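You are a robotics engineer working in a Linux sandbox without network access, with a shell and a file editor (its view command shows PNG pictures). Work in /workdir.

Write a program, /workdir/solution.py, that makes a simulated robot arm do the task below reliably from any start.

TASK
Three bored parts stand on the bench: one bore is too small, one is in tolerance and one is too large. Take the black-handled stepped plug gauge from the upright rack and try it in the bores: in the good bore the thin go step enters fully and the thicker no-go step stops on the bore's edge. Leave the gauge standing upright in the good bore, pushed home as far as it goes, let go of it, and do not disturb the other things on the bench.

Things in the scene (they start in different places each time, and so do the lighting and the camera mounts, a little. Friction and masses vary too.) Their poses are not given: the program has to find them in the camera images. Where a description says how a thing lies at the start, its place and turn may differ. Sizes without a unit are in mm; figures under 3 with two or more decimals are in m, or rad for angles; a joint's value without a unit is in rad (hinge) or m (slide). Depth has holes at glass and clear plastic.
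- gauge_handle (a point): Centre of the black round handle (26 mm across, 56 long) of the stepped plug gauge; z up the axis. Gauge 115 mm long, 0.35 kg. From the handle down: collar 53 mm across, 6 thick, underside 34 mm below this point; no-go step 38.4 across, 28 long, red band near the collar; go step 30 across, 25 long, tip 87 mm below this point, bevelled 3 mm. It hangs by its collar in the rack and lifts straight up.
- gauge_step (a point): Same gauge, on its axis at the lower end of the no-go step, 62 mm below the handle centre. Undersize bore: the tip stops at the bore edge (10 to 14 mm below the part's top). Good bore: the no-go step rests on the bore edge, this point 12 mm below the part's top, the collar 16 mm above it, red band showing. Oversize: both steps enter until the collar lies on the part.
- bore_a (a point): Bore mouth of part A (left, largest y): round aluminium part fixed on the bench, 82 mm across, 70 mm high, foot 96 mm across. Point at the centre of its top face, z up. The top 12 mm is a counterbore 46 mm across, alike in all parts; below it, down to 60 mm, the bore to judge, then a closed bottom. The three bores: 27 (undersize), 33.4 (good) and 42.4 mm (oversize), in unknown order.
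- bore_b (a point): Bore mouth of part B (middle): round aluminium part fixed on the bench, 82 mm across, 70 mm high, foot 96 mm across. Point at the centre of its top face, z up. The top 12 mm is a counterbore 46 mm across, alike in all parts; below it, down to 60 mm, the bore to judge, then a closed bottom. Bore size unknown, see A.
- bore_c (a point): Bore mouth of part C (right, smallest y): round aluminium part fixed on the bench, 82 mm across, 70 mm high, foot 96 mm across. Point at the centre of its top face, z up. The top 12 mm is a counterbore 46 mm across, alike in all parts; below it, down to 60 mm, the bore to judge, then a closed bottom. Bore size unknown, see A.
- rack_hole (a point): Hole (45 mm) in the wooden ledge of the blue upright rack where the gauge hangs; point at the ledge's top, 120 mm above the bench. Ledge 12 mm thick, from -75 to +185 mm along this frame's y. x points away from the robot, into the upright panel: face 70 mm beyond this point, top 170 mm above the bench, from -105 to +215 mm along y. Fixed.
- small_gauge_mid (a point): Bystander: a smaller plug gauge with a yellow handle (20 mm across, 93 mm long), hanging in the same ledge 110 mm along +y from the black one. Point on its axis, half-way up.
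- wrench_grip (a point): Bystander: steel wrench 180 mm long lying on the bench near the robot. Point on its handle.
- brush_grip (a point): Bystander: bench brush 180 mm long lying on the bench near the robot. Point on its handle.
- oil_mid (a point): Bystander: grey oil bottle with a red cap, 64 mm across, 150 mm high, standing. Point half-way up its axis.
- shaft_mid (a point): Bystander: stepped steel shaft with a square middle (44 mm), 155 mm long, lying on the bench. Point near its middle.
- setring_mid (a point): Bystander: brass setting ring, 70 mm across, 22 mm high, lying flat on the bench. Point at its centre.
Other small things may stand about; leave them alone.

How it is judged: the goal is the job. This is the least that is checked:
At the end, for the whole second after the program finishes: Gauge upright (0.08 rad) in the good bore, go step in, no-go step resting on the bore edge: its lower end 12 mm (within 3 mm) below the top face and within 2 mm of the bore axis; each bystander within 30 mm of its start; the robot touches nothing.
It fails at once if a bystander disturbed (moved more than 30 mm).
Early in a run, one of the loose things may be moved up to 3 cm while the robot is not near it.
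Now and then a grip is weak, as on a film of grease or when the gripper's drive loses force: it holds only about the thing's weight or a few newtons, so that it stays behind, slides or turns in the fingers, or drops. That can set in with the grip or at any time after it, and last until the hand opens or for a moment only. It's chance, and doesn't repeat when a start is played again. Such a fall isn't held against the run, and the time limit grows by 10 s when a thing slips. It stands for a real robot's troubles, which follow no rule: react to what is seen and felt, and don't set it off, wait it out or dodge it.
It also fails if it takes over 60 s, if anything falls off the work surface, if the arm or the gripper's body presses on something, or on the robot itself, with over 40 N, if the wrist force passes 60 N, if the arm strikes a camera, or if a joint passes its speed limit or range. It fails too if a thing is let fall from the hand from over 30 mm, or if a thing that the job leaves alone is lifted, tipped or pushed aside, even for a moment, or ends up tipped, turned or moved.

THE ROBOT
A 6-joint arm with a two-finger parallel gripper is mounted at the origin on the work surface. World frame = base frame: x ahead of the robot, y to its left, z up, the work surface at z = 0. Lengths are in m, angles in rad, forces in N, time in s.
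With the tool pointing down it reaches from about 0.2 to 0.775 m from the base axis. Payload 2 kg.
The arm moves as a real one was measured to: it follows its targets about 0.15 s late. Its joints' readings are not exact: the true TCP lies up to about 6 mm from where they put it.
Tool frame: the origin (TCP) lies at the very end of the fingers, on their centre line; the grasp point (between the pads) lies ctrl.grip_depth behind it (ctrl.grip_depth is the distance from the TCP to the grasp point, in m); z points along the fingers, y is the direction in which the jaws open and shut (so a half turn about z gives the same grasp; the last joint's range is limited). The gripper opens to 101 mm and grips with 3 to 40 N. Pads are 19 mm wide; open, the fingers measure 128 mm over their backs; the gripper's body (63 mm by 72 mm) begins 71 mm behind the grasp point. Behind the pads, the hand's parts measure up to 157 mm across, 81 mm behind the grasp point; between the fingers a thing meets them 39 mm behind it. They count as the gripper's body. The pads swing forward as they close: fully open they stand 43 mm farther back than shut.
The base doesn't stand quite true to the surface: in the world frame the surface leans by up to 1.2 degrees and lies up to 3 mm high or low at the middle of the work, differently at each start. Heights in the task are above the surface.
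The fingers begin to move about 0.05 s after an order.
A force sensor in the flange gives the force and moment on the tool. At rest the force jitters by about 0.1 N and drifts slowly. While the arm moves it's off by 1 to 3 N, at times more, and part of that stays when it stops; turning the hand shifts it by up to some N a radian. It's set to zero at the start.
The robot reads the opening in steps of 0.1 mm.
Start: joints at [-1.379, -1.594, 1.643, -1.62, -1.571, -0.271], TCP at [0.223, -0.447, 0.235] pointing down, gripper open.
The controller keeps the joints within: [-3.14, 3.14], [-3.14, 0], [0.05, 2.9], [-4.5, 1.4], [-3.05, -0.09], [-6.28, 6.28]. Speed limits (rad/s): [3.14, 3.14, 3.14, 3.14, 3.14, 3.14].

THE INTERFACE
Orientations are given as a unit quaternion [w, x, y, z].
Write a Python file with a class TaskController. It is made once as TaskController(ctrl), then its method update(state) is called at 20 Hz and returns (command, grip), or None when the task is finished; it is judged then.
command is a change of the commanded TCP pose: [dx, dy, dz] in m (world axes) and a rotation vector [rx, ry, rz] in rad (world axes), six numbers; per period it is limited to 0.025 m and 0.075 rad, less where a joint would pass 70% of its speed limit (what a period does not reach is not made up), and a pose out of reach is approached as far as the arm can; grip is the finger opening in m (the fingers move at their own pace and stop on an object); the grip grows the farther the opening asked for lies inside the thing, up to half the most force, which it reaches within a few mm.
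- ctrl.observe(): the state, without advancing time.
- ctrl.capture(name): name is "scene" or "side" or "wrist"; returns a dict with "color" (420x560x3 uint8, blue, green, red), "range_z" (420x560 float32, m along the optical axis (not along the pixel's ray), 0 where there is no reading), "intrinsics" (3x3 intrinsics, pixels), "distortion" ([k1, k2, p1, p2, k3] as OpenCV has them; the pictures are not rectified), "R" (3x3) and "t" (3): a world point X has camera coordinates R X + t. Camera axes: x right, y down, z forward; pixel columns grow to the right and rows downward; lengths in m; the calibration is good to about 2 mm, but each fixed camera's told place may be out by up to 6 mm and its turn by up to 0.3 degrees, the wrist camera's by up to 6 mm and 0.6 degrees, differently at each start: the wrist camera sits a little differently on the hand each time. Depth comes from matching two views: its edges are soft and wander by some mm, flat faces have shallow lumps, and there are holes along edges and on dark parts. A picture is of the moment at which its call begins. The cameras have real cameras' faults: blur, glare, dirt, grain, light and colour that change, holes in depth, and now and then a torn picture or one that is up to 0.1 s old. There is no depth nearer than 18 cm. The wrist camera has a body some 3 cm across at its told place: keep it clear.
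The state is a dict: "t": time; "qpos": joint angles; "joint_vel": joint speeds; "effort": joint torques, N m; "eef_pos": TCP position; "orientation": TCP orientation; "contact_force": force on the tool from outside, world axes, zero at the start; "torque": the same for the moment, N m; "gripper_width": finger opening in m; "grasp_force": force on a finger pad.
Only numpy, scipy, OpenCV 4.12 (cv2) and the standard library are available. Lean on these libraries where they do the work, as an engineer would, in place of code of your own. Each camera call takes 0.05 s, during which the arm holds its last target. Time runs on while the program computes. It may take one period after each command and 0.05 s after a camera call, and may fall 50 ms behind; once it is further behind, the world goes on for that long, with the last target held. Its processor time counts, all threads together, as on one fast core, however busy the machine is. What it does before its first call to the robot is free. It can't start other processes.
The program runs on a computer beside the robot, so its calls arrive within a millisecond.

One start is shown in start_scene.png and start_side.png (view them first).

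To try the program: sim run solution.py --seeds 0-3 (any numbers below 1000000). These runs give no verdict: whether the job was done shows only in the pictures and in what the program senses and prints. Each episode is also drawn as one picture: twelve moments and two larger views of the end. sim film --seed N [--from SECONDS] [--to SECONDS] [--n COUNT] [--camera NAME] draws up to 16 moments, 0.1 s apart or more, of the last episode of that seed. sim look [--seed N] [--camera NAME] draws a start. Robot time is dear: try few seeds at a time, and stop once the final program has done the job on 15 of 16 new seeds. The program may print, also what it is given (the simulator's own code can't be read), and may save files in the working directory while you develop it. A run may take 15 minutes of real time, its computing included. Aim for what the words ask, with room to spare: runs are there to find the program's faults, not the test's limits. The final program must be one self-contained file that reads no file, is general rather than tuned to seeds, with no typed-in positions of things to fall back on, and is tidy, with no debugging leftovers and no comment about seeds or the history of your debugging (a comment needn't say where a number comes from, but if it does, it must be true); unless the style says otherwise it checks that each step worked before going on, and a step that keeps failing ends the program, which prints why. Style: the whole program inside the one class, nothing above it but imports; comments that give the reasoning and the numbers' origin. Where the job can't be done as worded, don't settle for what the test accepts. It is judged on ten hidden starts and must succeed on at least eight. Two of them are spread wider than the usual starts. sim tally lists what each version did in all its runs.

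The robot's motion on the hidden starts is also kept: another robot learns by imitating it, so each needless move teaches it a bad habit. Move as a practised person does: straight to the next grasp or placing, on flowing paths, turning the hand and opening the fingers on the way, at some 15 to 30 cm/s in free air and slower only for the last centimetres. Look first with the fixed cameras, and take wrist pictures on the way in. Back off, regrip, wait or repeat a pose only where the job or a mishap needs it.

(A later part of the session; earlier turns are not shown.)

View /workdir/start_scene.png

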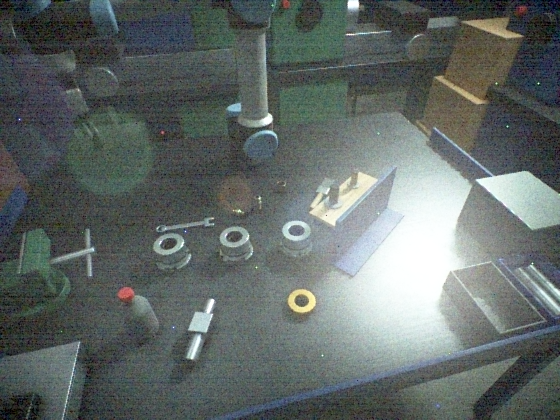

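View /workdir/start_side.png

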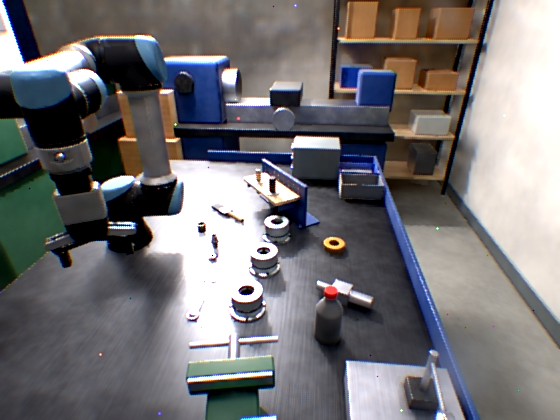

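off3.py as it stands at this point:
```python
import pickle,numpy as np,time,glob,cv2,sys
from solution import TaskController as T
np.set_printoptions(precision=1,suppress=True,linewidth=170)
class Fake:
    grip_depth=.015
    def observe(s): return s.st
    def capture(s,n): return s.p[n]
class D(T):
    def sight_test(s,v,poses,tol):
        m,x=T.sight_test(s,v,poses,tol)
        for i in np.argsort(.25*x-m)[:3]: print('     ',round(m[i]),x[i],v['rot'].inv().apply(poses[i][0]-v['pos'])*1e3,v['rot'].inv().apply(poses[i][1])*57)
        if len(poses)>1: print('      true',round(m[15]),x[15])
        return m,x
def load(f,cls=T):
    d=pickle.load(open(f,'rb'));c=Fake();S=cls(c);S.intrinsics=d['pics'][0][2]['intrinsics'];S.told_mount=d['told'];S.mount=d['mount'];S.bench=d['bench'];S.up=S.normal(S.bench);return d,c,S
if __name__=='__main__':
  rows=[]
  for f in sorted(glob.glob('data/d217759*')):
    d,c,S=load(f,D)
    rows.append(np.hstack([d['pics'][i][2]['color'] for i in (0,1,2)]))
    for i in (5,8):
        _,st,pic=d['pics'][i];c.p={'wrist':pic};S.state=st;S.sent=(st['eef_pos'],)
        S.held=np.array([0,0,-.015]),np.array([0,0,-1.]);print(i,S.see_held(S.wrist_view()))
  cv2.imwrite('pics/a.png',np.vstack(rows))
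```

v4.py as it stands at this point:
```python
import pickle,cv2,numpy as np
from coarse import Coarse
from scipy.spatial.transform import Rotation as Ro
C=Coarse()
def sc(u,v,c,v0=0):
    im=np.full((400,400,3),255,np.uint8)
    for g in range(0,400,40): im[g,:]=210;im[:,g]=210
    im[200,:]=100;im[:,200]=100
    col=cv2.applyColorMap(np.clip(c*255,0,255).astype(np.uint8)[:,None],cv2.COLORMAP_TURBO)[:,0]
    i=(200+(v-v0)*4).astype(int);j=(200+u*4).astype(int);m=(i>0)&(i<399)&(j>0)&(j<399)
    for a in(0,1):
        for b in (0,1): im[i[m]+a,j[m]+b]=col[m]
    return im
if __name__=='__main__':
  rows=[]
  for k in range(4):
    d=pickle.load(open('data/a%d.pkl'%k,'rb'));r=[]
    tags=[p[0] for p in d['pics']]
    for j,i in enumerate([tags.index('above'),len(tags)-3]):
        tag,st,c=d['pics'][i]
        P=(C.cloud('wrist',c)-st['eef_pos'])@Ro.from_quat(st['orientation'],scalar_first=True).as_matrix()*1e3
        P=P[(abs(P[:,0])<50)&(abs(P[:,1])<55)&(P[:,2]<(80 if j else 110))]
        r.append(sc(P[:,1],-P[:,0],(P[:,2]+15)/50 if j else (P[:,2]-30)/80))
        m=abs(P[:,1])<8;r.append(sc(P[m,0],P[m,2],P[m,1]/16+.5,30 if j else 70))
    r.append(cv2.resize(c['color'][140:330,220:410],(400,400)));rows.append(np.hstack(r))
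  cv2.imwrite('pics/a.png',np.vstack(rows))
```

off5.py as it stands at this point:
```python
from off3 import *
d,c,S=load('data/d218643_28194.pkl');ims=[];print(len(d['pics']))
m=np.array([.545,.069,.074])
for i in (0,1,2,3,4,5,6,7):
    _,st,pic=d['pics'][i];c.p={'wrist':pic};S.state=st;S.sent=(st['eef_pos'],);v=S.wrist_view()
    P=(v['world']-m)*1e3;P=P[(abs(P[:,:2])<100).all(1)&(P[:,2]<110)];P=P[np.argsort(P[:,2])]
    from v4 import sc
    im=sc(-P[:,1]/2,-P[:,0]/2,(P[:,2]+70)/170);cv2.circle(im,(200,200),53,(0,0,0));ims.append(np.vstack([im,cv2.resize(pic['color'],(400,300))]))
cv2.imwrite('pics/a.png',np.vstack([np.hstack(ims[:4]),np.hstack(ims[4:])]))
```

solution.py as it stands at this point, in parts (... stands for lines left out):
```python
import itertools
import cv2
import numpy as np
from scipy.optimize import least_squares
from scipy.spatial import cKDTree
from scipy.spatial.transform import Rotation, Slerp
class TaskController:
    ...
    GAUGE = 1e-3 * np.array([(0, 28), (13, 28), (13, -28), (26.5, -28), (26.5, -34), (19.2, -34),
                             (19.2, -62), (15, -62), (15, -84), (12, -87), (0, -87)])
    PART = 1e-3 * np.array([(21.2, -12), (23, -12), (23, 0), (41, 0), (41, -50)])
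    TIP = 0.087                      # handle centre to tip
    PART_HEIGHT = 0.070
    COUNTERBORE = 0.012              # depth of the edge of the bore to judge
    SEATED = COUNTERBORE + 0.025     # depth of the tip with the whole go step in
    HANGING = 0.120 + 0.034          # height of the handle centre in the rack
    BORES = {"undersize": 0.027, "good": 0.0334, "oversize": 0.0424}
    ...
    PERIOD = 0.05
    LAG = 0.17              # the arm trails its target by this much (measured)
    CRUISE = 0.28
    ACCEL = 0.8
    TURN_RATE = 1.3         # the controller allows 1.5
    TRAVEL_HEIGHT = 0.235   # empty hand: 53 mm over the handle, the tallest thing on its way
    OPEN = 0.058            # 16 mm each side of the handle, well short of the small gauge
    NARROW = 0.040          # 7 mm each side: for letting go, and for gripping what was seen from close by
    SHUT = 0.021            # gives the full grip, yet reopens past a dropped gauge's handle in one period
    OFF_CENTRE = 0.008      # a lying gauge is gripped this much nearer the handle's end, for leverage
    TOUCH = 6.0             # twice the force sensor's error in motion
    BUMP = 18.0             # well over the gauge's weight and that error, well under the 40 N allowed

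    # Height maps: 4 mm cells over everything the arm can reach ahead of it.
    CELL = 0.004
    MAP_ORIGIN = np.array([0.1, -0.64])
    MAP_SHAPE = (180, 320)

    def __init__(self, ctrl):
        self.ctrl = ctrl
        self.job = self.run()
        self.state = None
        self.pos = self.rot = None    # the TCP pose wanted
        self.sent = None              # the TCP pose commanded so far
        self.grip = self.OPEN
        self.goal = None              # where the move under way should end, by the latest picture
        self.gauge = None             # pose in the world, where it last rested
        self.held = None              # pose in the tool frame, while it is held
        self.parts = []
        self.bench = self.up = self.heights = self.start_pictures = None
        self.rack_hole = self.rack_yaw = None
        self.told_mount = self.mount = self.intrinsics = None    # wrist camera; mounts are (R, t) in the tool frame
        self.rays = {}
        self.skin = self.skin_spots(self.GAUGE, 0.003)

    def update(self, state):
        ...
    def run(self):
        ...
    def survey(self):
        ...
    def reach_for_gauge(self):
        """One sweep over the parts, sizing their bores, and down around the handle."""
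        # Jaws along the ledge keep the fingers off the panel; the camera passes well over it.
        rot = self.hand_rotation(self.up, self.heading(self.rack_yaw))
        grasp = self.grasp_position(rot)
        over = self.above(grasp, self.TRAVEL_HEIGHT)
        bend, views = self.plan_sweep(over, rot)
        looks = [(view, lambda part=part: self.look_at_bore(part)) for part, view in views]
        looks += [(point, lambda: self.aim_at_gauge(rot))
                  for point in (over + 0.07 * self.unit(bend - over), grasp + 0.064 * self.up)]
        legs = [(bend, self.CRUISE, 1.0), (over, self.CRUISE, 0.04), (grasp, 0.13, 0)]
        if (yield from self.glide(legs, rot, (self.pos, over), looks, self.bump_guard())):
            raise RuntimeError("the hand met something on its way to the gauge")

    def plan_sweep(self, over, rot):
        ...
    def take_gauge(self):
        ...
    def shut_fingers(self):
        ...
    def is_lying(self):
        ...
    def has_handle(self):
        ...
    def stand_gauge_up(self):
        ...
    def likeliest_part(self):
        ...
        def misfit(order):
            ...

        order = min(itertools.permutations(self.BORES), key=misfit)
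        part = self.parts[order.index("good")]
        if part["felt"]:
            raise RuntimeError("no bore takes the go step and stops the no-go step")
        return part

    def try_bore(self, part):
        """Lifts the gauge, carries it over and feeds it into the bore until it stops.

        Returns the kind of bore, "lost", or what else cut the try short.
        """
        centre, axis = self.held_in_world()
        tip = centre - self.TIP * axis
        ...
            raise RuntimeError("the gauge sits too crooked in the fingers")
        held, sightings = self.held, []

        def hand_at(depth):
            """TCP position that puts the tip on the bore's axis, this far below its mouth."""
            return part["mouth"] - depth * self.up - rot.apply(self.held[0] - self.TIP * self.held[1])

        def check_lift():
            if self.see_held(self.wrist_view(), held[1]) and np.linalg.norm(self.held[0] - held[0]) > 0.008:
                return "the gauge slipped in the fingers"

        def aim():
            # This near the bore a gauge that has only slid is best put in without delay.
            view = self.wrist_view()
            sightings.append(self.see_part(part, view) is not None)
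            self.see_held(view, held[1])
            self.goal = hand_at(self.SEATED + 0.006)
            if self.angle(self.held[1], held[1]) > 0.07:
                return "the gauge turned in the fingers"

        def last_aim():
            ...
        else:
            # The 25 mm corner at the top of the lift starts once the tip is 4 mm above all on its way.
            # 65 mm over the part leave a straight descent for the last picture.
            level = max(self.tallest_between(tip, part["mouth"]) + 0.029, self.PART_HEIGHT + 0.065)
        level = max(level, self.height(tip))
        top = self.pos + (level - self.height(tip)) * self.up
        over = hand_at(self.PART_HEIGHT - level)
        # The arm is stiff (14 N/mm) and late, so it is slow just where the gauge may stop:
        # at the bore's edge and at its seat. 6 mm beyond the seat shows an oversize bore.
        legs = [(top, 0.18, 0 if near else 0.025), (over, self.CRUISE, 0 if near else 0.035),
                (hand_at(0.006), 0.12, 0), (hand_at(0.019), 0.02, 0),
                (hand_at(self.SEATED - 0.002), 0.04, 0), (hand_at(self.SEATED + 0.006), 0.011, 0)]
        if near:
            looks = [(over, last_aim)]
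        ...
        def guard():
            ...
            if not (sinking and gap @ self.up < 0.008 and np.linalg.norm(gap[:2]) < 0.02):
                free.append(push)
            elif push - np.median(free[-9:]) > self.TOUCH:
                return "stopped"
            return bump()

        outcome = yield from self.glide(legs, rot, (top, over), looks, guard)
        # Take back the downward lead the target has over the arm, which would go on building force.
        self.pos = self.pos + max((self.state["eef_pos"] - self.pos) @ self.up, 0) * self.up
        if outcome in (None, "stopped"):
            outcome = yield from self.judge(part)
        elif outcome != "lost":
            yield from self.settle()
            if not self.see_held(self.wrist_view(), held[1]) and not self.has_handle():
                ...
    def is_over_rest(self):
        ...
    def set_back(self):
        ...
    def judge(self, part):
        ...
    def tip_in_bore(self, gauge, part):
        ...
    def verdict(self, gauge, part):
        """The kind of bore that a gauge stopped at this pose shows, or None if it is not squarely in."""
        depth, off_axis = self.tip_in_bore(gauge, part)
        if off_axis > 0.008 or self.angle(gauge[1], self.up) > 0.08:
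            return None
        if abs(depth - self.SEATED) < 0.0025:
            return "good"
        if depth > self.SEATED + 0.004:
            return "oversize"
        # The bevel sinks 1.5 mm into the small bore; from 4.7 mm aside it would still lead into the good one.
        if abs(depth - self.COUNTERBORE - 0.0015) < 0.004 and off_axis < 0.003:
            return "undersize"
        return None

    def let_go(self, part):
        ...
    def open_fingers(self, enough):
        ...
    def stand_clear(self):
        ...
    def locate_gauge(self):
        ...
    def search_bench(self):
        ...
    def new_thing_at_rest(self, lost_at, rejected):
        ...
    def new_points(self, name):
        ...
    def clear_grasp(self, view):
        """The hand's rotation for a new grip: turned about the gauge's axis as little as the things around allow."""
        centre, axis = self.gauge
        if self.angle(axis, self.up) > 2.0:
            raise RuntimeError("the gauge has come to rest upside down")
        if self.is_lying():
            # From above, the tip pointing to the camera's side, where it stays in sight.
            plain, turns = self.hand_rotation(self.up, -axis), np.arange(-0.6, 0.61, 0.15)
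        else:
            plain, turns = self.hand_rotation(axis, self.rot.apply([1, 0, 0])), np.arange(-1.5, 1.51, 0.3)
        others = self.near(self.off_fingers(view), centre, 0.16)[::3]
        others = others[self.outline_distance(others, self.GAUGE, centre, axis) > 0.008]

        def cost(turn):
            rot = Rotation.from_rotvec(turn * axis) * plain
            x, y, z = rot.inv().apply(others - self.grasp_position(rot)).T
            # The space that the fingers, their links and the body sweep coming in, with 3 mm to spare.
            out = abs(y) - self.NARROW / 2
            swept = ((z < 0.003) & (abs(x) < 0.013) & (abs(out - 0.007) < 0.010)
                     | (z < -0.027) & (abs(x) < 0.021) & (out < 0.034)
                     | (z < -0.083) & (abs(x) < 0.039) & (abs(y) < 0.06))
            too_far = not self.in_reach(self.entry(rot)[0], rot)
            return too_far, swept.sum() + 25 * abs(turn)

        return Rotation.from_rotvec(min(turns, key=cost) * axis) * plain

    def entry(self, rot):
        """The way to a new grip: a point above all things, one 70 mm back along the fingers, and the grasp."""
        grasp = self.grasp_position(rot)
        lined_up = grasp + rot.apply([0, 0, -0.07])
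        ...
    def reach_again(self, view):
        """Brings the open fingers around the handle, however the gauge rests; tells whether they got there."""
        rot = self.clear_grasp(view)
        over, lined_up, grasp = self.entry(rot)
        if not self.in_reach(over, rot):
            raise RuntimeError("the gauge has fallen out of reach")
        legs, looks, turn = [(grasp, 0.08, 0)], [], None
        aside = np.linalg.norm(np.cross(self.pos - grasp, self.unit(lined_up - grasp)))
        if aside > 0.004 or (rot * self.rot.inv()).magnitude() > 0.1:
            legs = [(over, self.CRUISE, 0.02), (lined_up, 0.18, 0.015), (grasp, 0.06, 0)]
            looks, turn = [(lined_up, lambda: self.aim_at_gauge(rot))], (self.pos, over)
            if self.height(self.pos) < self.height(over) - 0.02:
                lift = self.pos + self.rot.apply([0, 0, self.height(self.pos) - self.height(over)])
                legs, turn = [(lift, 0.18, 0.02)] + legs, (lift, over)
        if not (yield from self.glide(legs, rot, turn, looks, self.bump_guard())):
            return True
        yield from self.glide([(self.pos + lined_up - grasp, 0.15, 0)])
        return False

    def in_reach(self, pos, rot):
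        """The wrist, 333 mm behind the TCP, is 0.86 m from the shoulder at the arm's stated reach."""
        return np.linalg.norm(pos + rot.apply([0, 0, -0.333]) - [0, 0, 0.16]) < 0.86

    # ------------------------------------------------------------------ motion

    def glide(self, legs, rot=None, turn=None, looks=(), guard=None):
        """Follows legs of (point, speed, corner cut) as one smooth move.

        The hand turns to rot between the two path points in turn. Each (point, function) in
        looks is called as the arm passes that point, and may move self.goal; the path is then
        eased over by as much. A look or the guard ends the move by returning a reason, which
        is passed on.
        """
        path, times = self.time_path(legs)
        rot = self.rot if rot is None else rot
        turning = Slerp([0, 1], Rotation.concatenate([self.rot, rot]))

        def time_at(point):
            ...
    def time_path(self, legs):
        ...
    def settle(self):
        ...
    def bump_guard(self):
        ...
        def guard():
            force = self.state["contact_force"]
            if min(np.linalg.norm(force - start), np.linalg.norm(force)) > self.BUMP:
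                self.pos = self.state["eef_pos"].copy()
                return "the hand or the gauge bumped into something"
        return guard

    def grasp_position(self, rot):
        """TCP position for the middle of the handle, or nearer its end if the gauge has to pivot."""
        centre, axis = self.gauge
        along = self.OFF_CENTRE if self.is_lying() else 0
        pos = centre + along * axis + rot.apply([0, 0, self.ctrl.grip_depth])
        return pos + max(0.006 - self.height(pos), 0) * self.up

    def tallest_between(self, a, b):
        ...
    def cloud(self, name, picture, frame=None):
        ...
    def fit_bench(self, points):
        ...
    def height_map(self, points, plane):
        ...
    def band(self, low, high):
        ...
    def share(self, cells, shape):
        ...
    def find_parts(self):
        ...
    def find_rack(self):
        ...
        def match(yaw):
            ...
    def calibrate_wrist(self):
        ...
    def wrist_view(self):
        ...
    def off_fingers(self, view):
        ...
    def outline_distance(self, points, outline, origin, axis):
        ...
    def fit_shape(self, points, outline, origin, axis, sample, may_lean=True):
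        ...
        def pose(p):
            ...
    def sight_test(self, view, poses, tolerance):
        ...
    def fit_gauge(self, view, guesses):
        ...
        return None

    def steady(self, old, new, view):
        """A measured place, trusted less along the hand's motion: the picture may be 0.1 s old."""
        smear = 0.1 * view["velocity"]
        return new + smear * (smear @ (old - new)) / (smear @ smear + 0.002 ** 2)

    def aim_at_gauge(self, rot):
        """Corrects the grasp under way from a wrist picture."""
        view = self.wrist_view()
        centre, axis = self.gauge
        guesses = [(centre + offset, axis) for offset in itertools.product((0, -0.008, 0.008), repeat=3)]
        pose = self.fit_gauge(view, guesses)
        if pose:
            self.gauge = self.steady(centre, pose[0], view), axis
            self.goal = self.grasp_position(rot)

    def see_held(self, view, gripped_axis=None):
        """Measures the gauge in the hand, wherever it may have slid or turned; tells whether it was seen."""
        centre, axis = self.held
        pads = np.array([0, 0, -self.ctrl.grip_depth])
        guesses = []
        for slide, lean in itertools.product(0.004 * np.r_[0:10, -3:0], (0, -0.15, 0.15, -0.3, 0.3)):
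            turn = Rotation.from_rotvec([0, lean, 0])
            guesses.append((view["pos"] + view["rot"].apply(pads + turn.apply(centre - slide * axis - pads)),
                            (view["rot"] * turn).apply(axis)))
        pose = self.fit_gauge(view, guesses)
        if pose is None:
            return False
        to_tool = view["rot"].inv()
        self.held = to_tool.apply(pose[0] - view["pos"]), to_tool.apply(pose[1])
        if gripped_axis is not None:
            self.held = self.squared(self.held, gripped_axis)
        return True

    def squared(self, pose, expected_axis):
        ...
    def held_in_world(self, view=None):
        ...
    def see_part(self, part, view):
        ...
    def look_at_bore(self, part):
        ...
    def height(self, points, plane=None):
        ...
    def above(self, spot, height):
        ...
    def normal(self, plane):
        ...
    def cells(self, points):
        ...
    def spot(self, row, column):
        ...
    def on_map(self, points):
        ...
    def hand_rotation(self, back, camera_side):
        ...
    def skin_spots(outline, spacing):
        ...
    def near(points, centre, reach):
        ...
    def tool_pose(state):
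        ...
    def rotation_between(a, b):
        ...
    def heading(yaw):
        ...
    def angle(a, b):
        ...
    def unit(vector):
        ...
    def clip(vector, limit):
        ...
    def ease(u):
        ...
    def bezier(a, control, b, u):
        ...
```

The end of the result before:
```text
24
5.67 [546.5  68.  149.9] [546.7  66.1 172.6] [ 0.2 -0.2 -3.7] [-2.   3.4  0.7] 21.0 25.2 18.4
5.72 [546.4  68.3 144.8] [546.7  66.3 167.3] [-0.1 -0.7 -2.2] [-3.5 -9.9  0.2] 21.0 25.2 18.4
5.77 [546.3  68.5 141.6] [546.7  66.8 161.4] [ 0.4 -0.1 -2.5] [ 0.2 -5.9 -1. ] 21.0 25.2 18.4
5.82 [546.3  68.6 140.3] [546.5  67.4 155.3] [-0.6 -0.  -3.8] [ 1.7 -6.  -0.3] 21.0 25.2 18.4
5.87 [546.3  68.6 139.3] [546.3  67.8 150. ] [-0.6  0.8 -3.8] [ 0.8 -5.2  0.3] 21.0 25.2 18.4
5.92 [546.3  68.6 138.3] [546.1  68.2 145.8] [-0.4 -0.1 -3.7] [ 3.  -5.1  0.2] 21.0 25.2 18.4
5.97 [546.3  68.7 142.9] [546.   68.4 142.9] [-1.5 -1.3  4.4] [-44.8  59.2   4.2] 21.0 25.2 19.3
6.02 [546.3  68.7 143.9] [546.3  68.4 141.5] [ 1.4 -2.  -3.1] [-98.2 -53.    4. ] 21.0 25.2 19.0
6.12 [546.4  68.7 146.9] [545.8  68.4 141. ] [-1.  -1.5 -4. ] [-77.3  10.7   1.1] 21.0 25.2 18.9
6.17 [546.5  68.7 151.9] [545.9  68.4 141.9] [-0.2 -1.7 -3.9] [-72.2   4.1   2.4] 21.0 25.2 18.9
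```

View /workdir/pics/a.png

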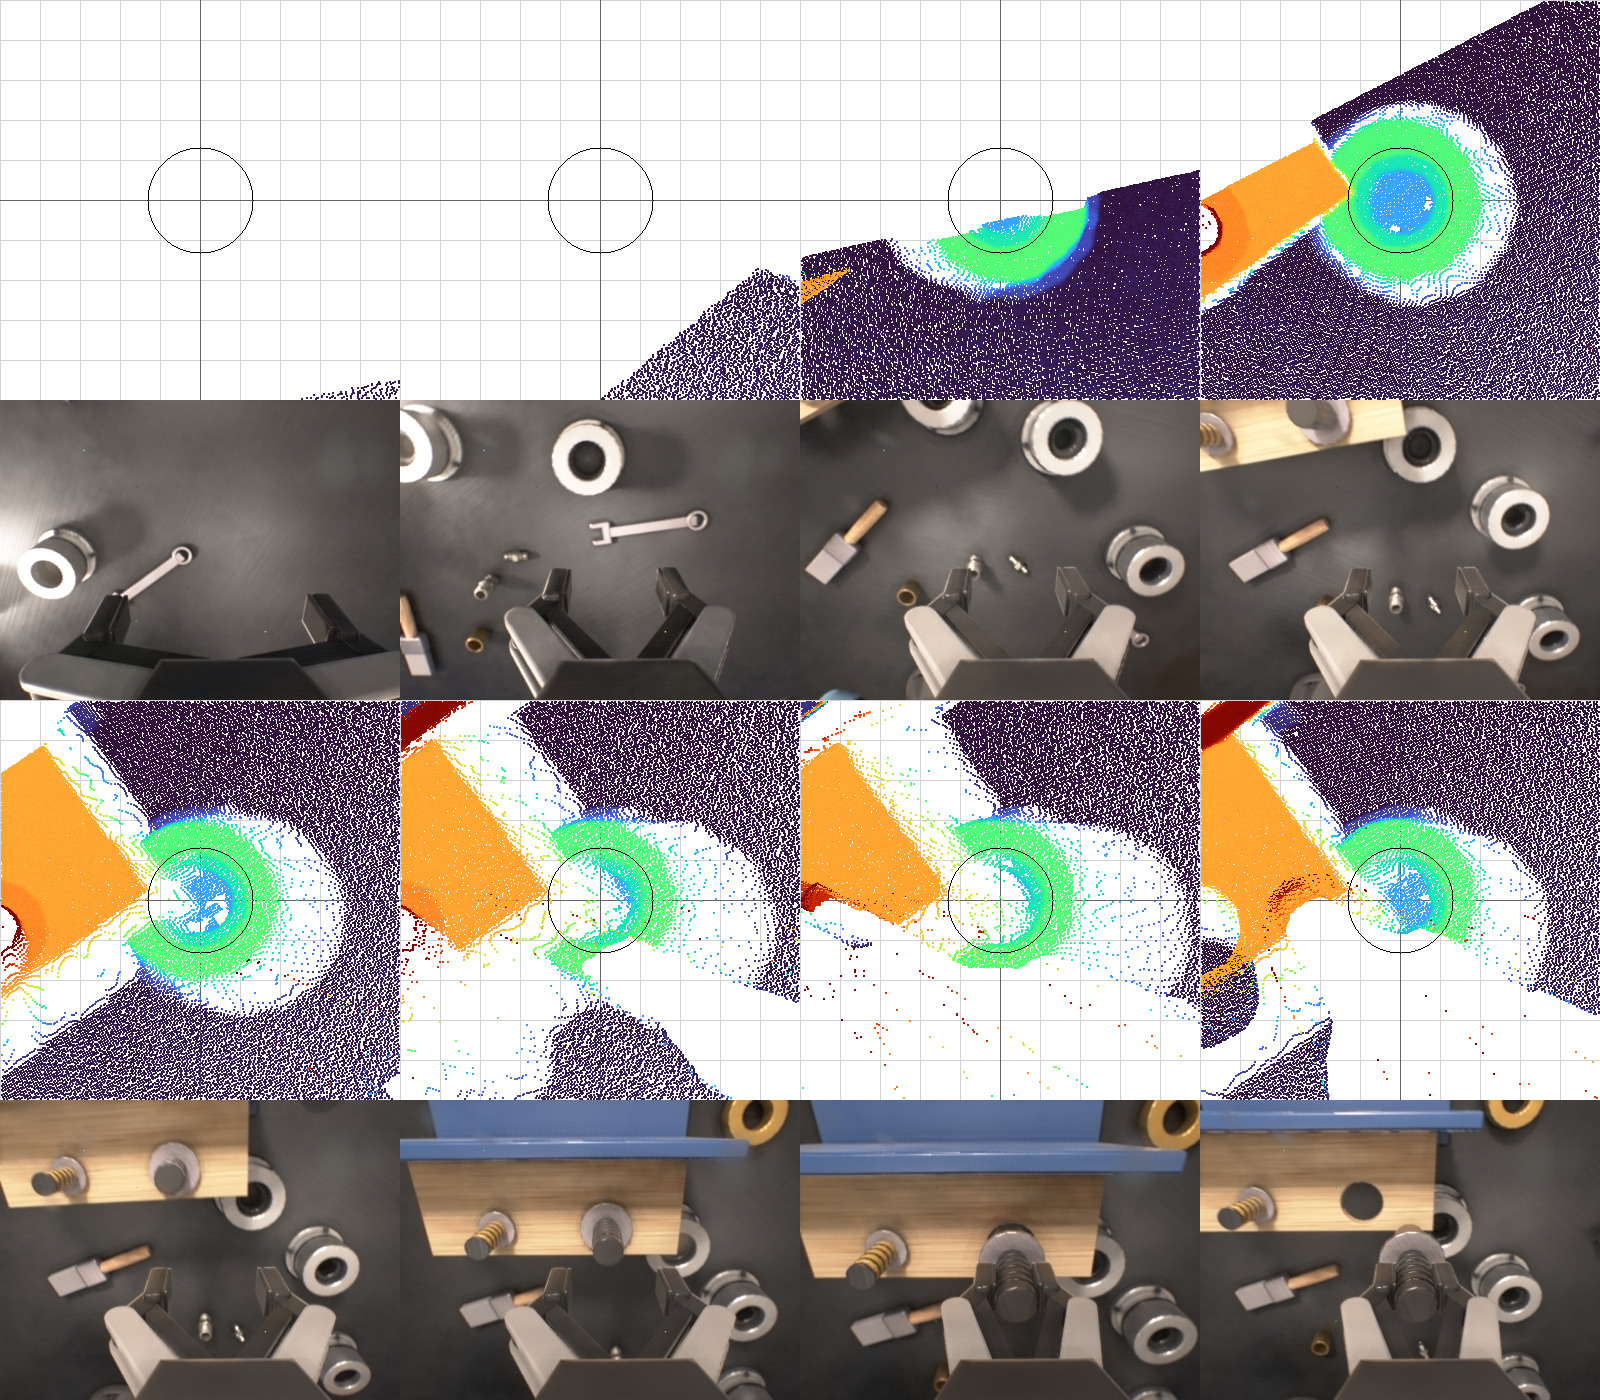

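```bash
cd /workdir; cp solution.py sol_b.py; python3 - <<'E'
s=open('solution.py').read()
def between(a,b,new):
    global s
    i=s.index(a);j=s.index(b,i);s=s[:i]+new+s[j:]
def rep(a,b):
    global s
    assert a in s,a
    s=s.replace(a,b)
rep('''
    # Height maps''','''    # Feeding the gauge in: (tip depth, speed up to there). The arm is stiff (14 N/mm, measured) and late, so it
    # is slow just where the gauge may stop: at the bore's edge and at its seat. 6 mm more show an oversize bore.
    FEED = [(0.006, 0.12), (0.019, 0.02), (SEATED - 0.002, 0.04), (SEATED + 0.006, 0.011)]

    # Height maps''')
rep('''        self.rack_hole = self.rack_yaw = None
''','''        self.rack_hole = self.rack_yaw = None
        self.rack_points = self.ledge_points = np.empty((0, 3))
''')
rep('''        looks += [(point, lambda: self.aim_at_gauge(rot))
                  for point in (over + 0.07 * self.unit(bend - over), grasp + 0.064 * self.up)]
''','''        looks += [(point, lambda: self.look_at_rack(rot))
                  for point in (over + 0.07 * self.unit(bend - over), grasp + 0.064 * self.up)]
''')
between("    def try_bore(","        def check_lift","""    def plan_entry(self, part):
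        \"\"\"The hand's rotation with the gauge seated, and the lean (a rotation vector) that it needs on the way in.\"\"\"
        # A gauge that has turned in the fingers is set upright by leaning the hand.
        axis = self.held_in_world()[1]
        upright = self.rotation_between(axis, self.up) * self.rot if self.angle(axis, self.up) > 0.035 else self.rot
        if self.angle(upright.apply([0, 0, -1]), self.up) > 0.75:
            raise RuntimeError("the gauge sits too crooked in the fingers")

        # Fingers and sight line must miss the rack, known from close by, and the other tall things on the map.
        rows, columns = np.nonzero(cv2.medianBlur(self.heights, 3) > 0.09)
        tall = np.c_[self.spot(rows, columns), self.heights[rows, columns]]
        tall = tall[np.linalg.norm(tall[:, :2] - self.rack_hole, axis=1) > 0.25]
        tall = self.near(np.vstack([tall, self.rack_points]), part["mouth"], 0.2)

        def cost(spin):
            rot = Rotation.from_rotvec(spin * self.up) * upright
            pos = self.hand_position(part, self.SEATED, rot)
            x, y, _ = rot.inv().apply(tall - pos).T
            hits = self.hand_hits(tall, pos, rot, 0.006) + ((x > 0) & (x < 0.045) & (abs(y) < 0.012)).sum()
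            return not self.in_reach(pos + 0.12 * self.up, rot), max(hits - 2, 0), abs(spin)

        upright = Rotation.from_rotvec(min(0.25 * np.arange(-12, 13), key=cost) * self.up) * upright

        # The ledge may overhang a part. The collar, 26.5 mm in radius and 50 mm up the gauge, is then leaned
        # past it with 3.5 mm to spare. The go step's play allows 0.18 rad until the collar is under the ledge.
        offsets = np.cross(self.ledge_points - part["mouth"], self.up)
        nearest = offsets[np.argsort(np.linalg.norm(offsets, axis=1))[:8]]
        overlap = 0.030 - np.linalg.norm(nearest.mean(axis=0)) if len(nearest) else 0
        if overlap <= 0:
            return upright, np.zeros(3)
        return upright, np.clip(overlap / 0.05, 0.04, 0.18) * self.unit(nearest.mean(axis=0))

    def hand_position(self, part, depth, rot):
        \"\"\"TCP position that puts the tip on the bore's axis, this far below its mouth.\"\"\"
        return part["mouth"] - depth * self.up - rot.apply(self.held[0] - self.TIP * self.held[1])

    def try_bore(self, part):
        \"\"\"Lifts the gauge, carries it over and feeds it into the bore until it stops.

        Returns the kind of bore, "lost", or what else cut the try short.
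        \"\"\"
        centre, axis = self.held_in_world()
        tip = centre - self.TIP * axis
        upright, lean = self.plan_entry(part)
        rot, feed = Rotation.from_rotvec(lean) * upright, self.FEED
        if lean.any():
            # Upright, the collar's top is 2 mm under the ledge at a depth of 23 mm; leaning lifts its rim.
            feed = feed[:2] + [(0.023 + 0.0265 * np.linalg.norm(lean), 0.03)]
        held, sightings = self.held, []

        def hand_at(depth):
            return self.hand_position(part, depth, rot)

""")
rep("self.goal = hand_at(self.SEATED + 0.006)","self.goal = hand_at(feed[-1][0])")
between("        # The arm is stiff (14 N/mm) and late","        if near:\n            looks",'''        legs = [(top, 0.18, 0 if near else 0.025), (over, self.CRUISE, 0 if near else 0.035)]
        legs += [(hand_at(depth), speed, 0) for depth, speed in feed]
''')
rep('''        # Take back the downward lead''','''        if outcome is None and lean.any():
            rot = upright
            legs = [(hand_at(depth), speed, 0) for depth, speed in self.FEED[2:]]
            outcome = yield from self.glide(legs, rot, (self.pos, legs[0][0]), guard=guard)
        # Take back the downward lead''')
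rep('''        if off_axis > 0.008 or self.angle(gauge[1], self.up) > 0.08:
            return None
        if abs(depth - self.SEATED) < 0.0025:
''','''        if off_axis > 0.008:
            return None
        if abs(depth - self.SEATED) < 0.0025 and self.angle(gauge[1], self.up) < 0.08:
''')
between("            x, y, z = rot.inv().apply(others - self.grasp","        return Rotation.from_rotvec(min(turns",'''            hits = self.hand_hits(others, self.grasp_position(rot), rot, 0.003)
            return not self.in_reach(self.entry(rot)[0], rot), hits + 25 * abs(turn)

''')
between("    def in_reach(","    # ------------------------------------------------------------------ motion","")
rep('''    def grasp_position(''','''    def in_reach(self, pos, rot):
        """The wrist, 333 mm behind the TCP, is 0.86 m from the shoulder at the arm's stated reach."""
        return np.linalg.norm(pos + rot.apply([0, 0, -0.333]) - [0, 0, 0.16]) < 0.86

    def hand_hits(self, points, pos, rot, spare):
        """How many points lie in the space that the fingers, their links and the body sweep coming in to this pose."""
        x, y, z = rot.inv().apply(points - pos).T
        x, z, out = abs(x) - spare, z - spare, abs(y) - self.NARROW / 2
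        return ((z < 0) & (x < 0.010) & (abs(out - 0.007) < 0.007 + spare)
                | (z < -0.030) & (x < 0.018) & (out < 0.031 + spare)
                | (z < -0.086) & (x < 0.036) & (out < 0.037 + spare)).sum()

    def grasp_position(''')
between("    def aim_at_gauge(","    def see_held(",'''    def aim_at_gauge(self, rot, view):
        """Corrects the grasp under way from a wrist view."""
        centre, axis = self.gauge
        guesses = [(centre + offset, axis) for offset in itertools.product((0, -0.008, 0.008), repeat=3)]
        pose = self.fit_gauge(view, guesses)
        if pose:
            self.gauge = self.steady(centre, pose[0], view), axis
            self.goal = self.grasp_position(rot)
            self.seen_gauge = pose

    def look_at_rack(self, rot):
        """Aims at the hanging gauge, and notes how the rack stands to the part nearest to it."""
        view = self.wrist_view()
        self.seen_gauge = None
        self.aim_at_gauge(rot, view)
        if self.seen_gauge:
            centre = self.seen_gauge[0]
            points = self.near(view["world"], centre, 0.22)[::3] + self.gauge[0] - centre
            over_ledge = (points - self.gauge[0]) @ self.up + 0.034
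            on_hand = abs(view["rot"].inv().apply(points - view["pos"])[:, 2]) < 0.025
            on_gauge = np.linalg.norm(np.cross(points - self.gauge[0], self.up), axis=1) < 0.03
            self.rack_points = points[(over_ledge > -0.003) & ~on_gauge & ~on_hand]
            self.ledge_points = points[(abs(over_ledge) < 0.002) & ~on_gauge]
            part = min(self.parts, key=lambda part: np.linalg.norm(part["mouth"] - centre))
            if np.linalg.norm((part["mouth"] - centre)[:2]) < 0.14:
                self.see_part(part, view)

''')
# tidy: let the fit be handed back rather than kept
between("    def aim_at_gauge(","    def see_held(",'''    def aim_at_gauge(self, rot, view):
        """Corrects the grasp under way; returns the handle's centre in this view, or None."""
        centre, axis = self.gauge
        guesses = [(centre + offset, axis) for offset in itertools.product((0, -0.008, 0.008), repeat=3)]
        pose = self.fit_gauge(view, guesses)
        if pose is None:
            return None
        self.gauge = self.steady(centre, pose[0], view), axis
        self.goal = self.grasp_position(rot)
        return pose[0]

    def look_at_gauge(self, rot):
        self.aim_at_gauge(rot, self.wrist_view())

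    def look_at_rack(self, rot):
        """Aims at the hanging gauge, and notes how the rack stands to a part that is close to it."""
        view = self.wrist_view()
        seen = self.aim_at_gauge(rot, view)
        if seen is None:
            return
        # Depth edges trail stray points; those of the fingers and the gauge would pass for the rack.
        edges = cv2.morphologyEx(view["depth"], cv2.MORPH_GRADIENT, np.ones((2, 2))) > 0.004
        offsets = self.near(view["world"][~edges[view["depth"] > 0]][::3], seen, 0.22) - seen
        offsets = offsets[np.linalg.norm(np.cross(offsets, self.up), axis=1) > 0.03]
        over_ledge = offsets @ self.up + 0.034
        self.rack_points = self.gauge[0] + offsets[(over_ledge > -0.003) & (over_ledge < 0.06)]
        self.ledge_points = self.gauge[0] + offsets[abs(over_ledge) < 0.002]
        for part in self.parts:
            if np.linalg.norm((part["mouth"] - seen)[:2]) < 0.14:
                self.see_part(part, view)

''')
rep("lambda: self.aim_at_gauge(rot))], (self.pos","lambda: self.look_at_gauge(rot))], (self.pos")
open('solution.py','w').write(s)
s=open('devtail.py').read()
between("    def aim_at_gauge","    def see_held",'''    def aim_at_gauge(s,rot,v):
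        g=s.gauge[0];r=Base.aim_at_gauge(s,rot,v); s.P('aim',s.gauge[0]*1e3,(s.gauge[0]-g)*1e3); return r
    def plan_entry(s,p):
        r=Base.plan_entry(s,p); s.P('entry spin %.0f'%np.degrees((r[0]*s.rot.inv()).magnitude()),np.degrees(r[1])); return r
''')
open('devtail.py','w').write(s)
E
cat > off6.py <<'E'
from off3 import *
from scipy.spatial.transform import Rotation as Ro
for f,i,g,m in(('data/d218643_28194.pkl',5,[.5298,.1728,.1581],[.5435,.0653,.0744]),):
    d,c,S=load(f);_,st,pic=d['pics'][i];c.p={'wrist':pic};S.state=st;S.sent=(st['eef_pos']-[0,0,.02],)
    S.pos,S.rot=S.tool_pose(st);S.gauge=np.array(g),S.up;S.parts=[dict(mouth=np.array(m))];S.rack_hole=np.array(g[:2])
    cl=[S.cloud(n,p) for n,p in d['start'].items()];S.heights=np.max([S.height_map(x,S.fit_bench(x)) for x in cl],0)
    t=time.process_time();S.look_at_rack(S.rot);print(time.process_time()-t,S.parts[0]['mouth']*1e3)
    S.held=np.array([0,0,-.015]),np.array([0,0,-1.]);t=time.process_time();u,l=S.plan_entry(S.parts[0]);print(time.process_time()-t,np.degrees((u*S.rot.inv()).as_rotvec()),np.degrees(l),Ro.from_rotvec(l).apply(S.up)*100)
    from v4 import sc
    P=(S.rack_points-S.parts[0]['mouth'])*1e3;im=sc(-P[:,1]/5,-P[:,0]/5,(P[:,2]-40)/80);cv2.circle(im,(200,200),21,(0,0,0));cv2.imwrite('pics/a.png',cv2.resize(im,None,fx=2,fy=2))
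E
OMP_NUM_THREADS=1 python3 off6.py
```

View /workdir/pics/a.png

```text
0.07062017899999995 [544.9  71.1  74.4]
0.007937321999999969 [0. 0. 0.] [ 2.6 -0.4 -0. ] [ 0.8 -4.  99.9]
```

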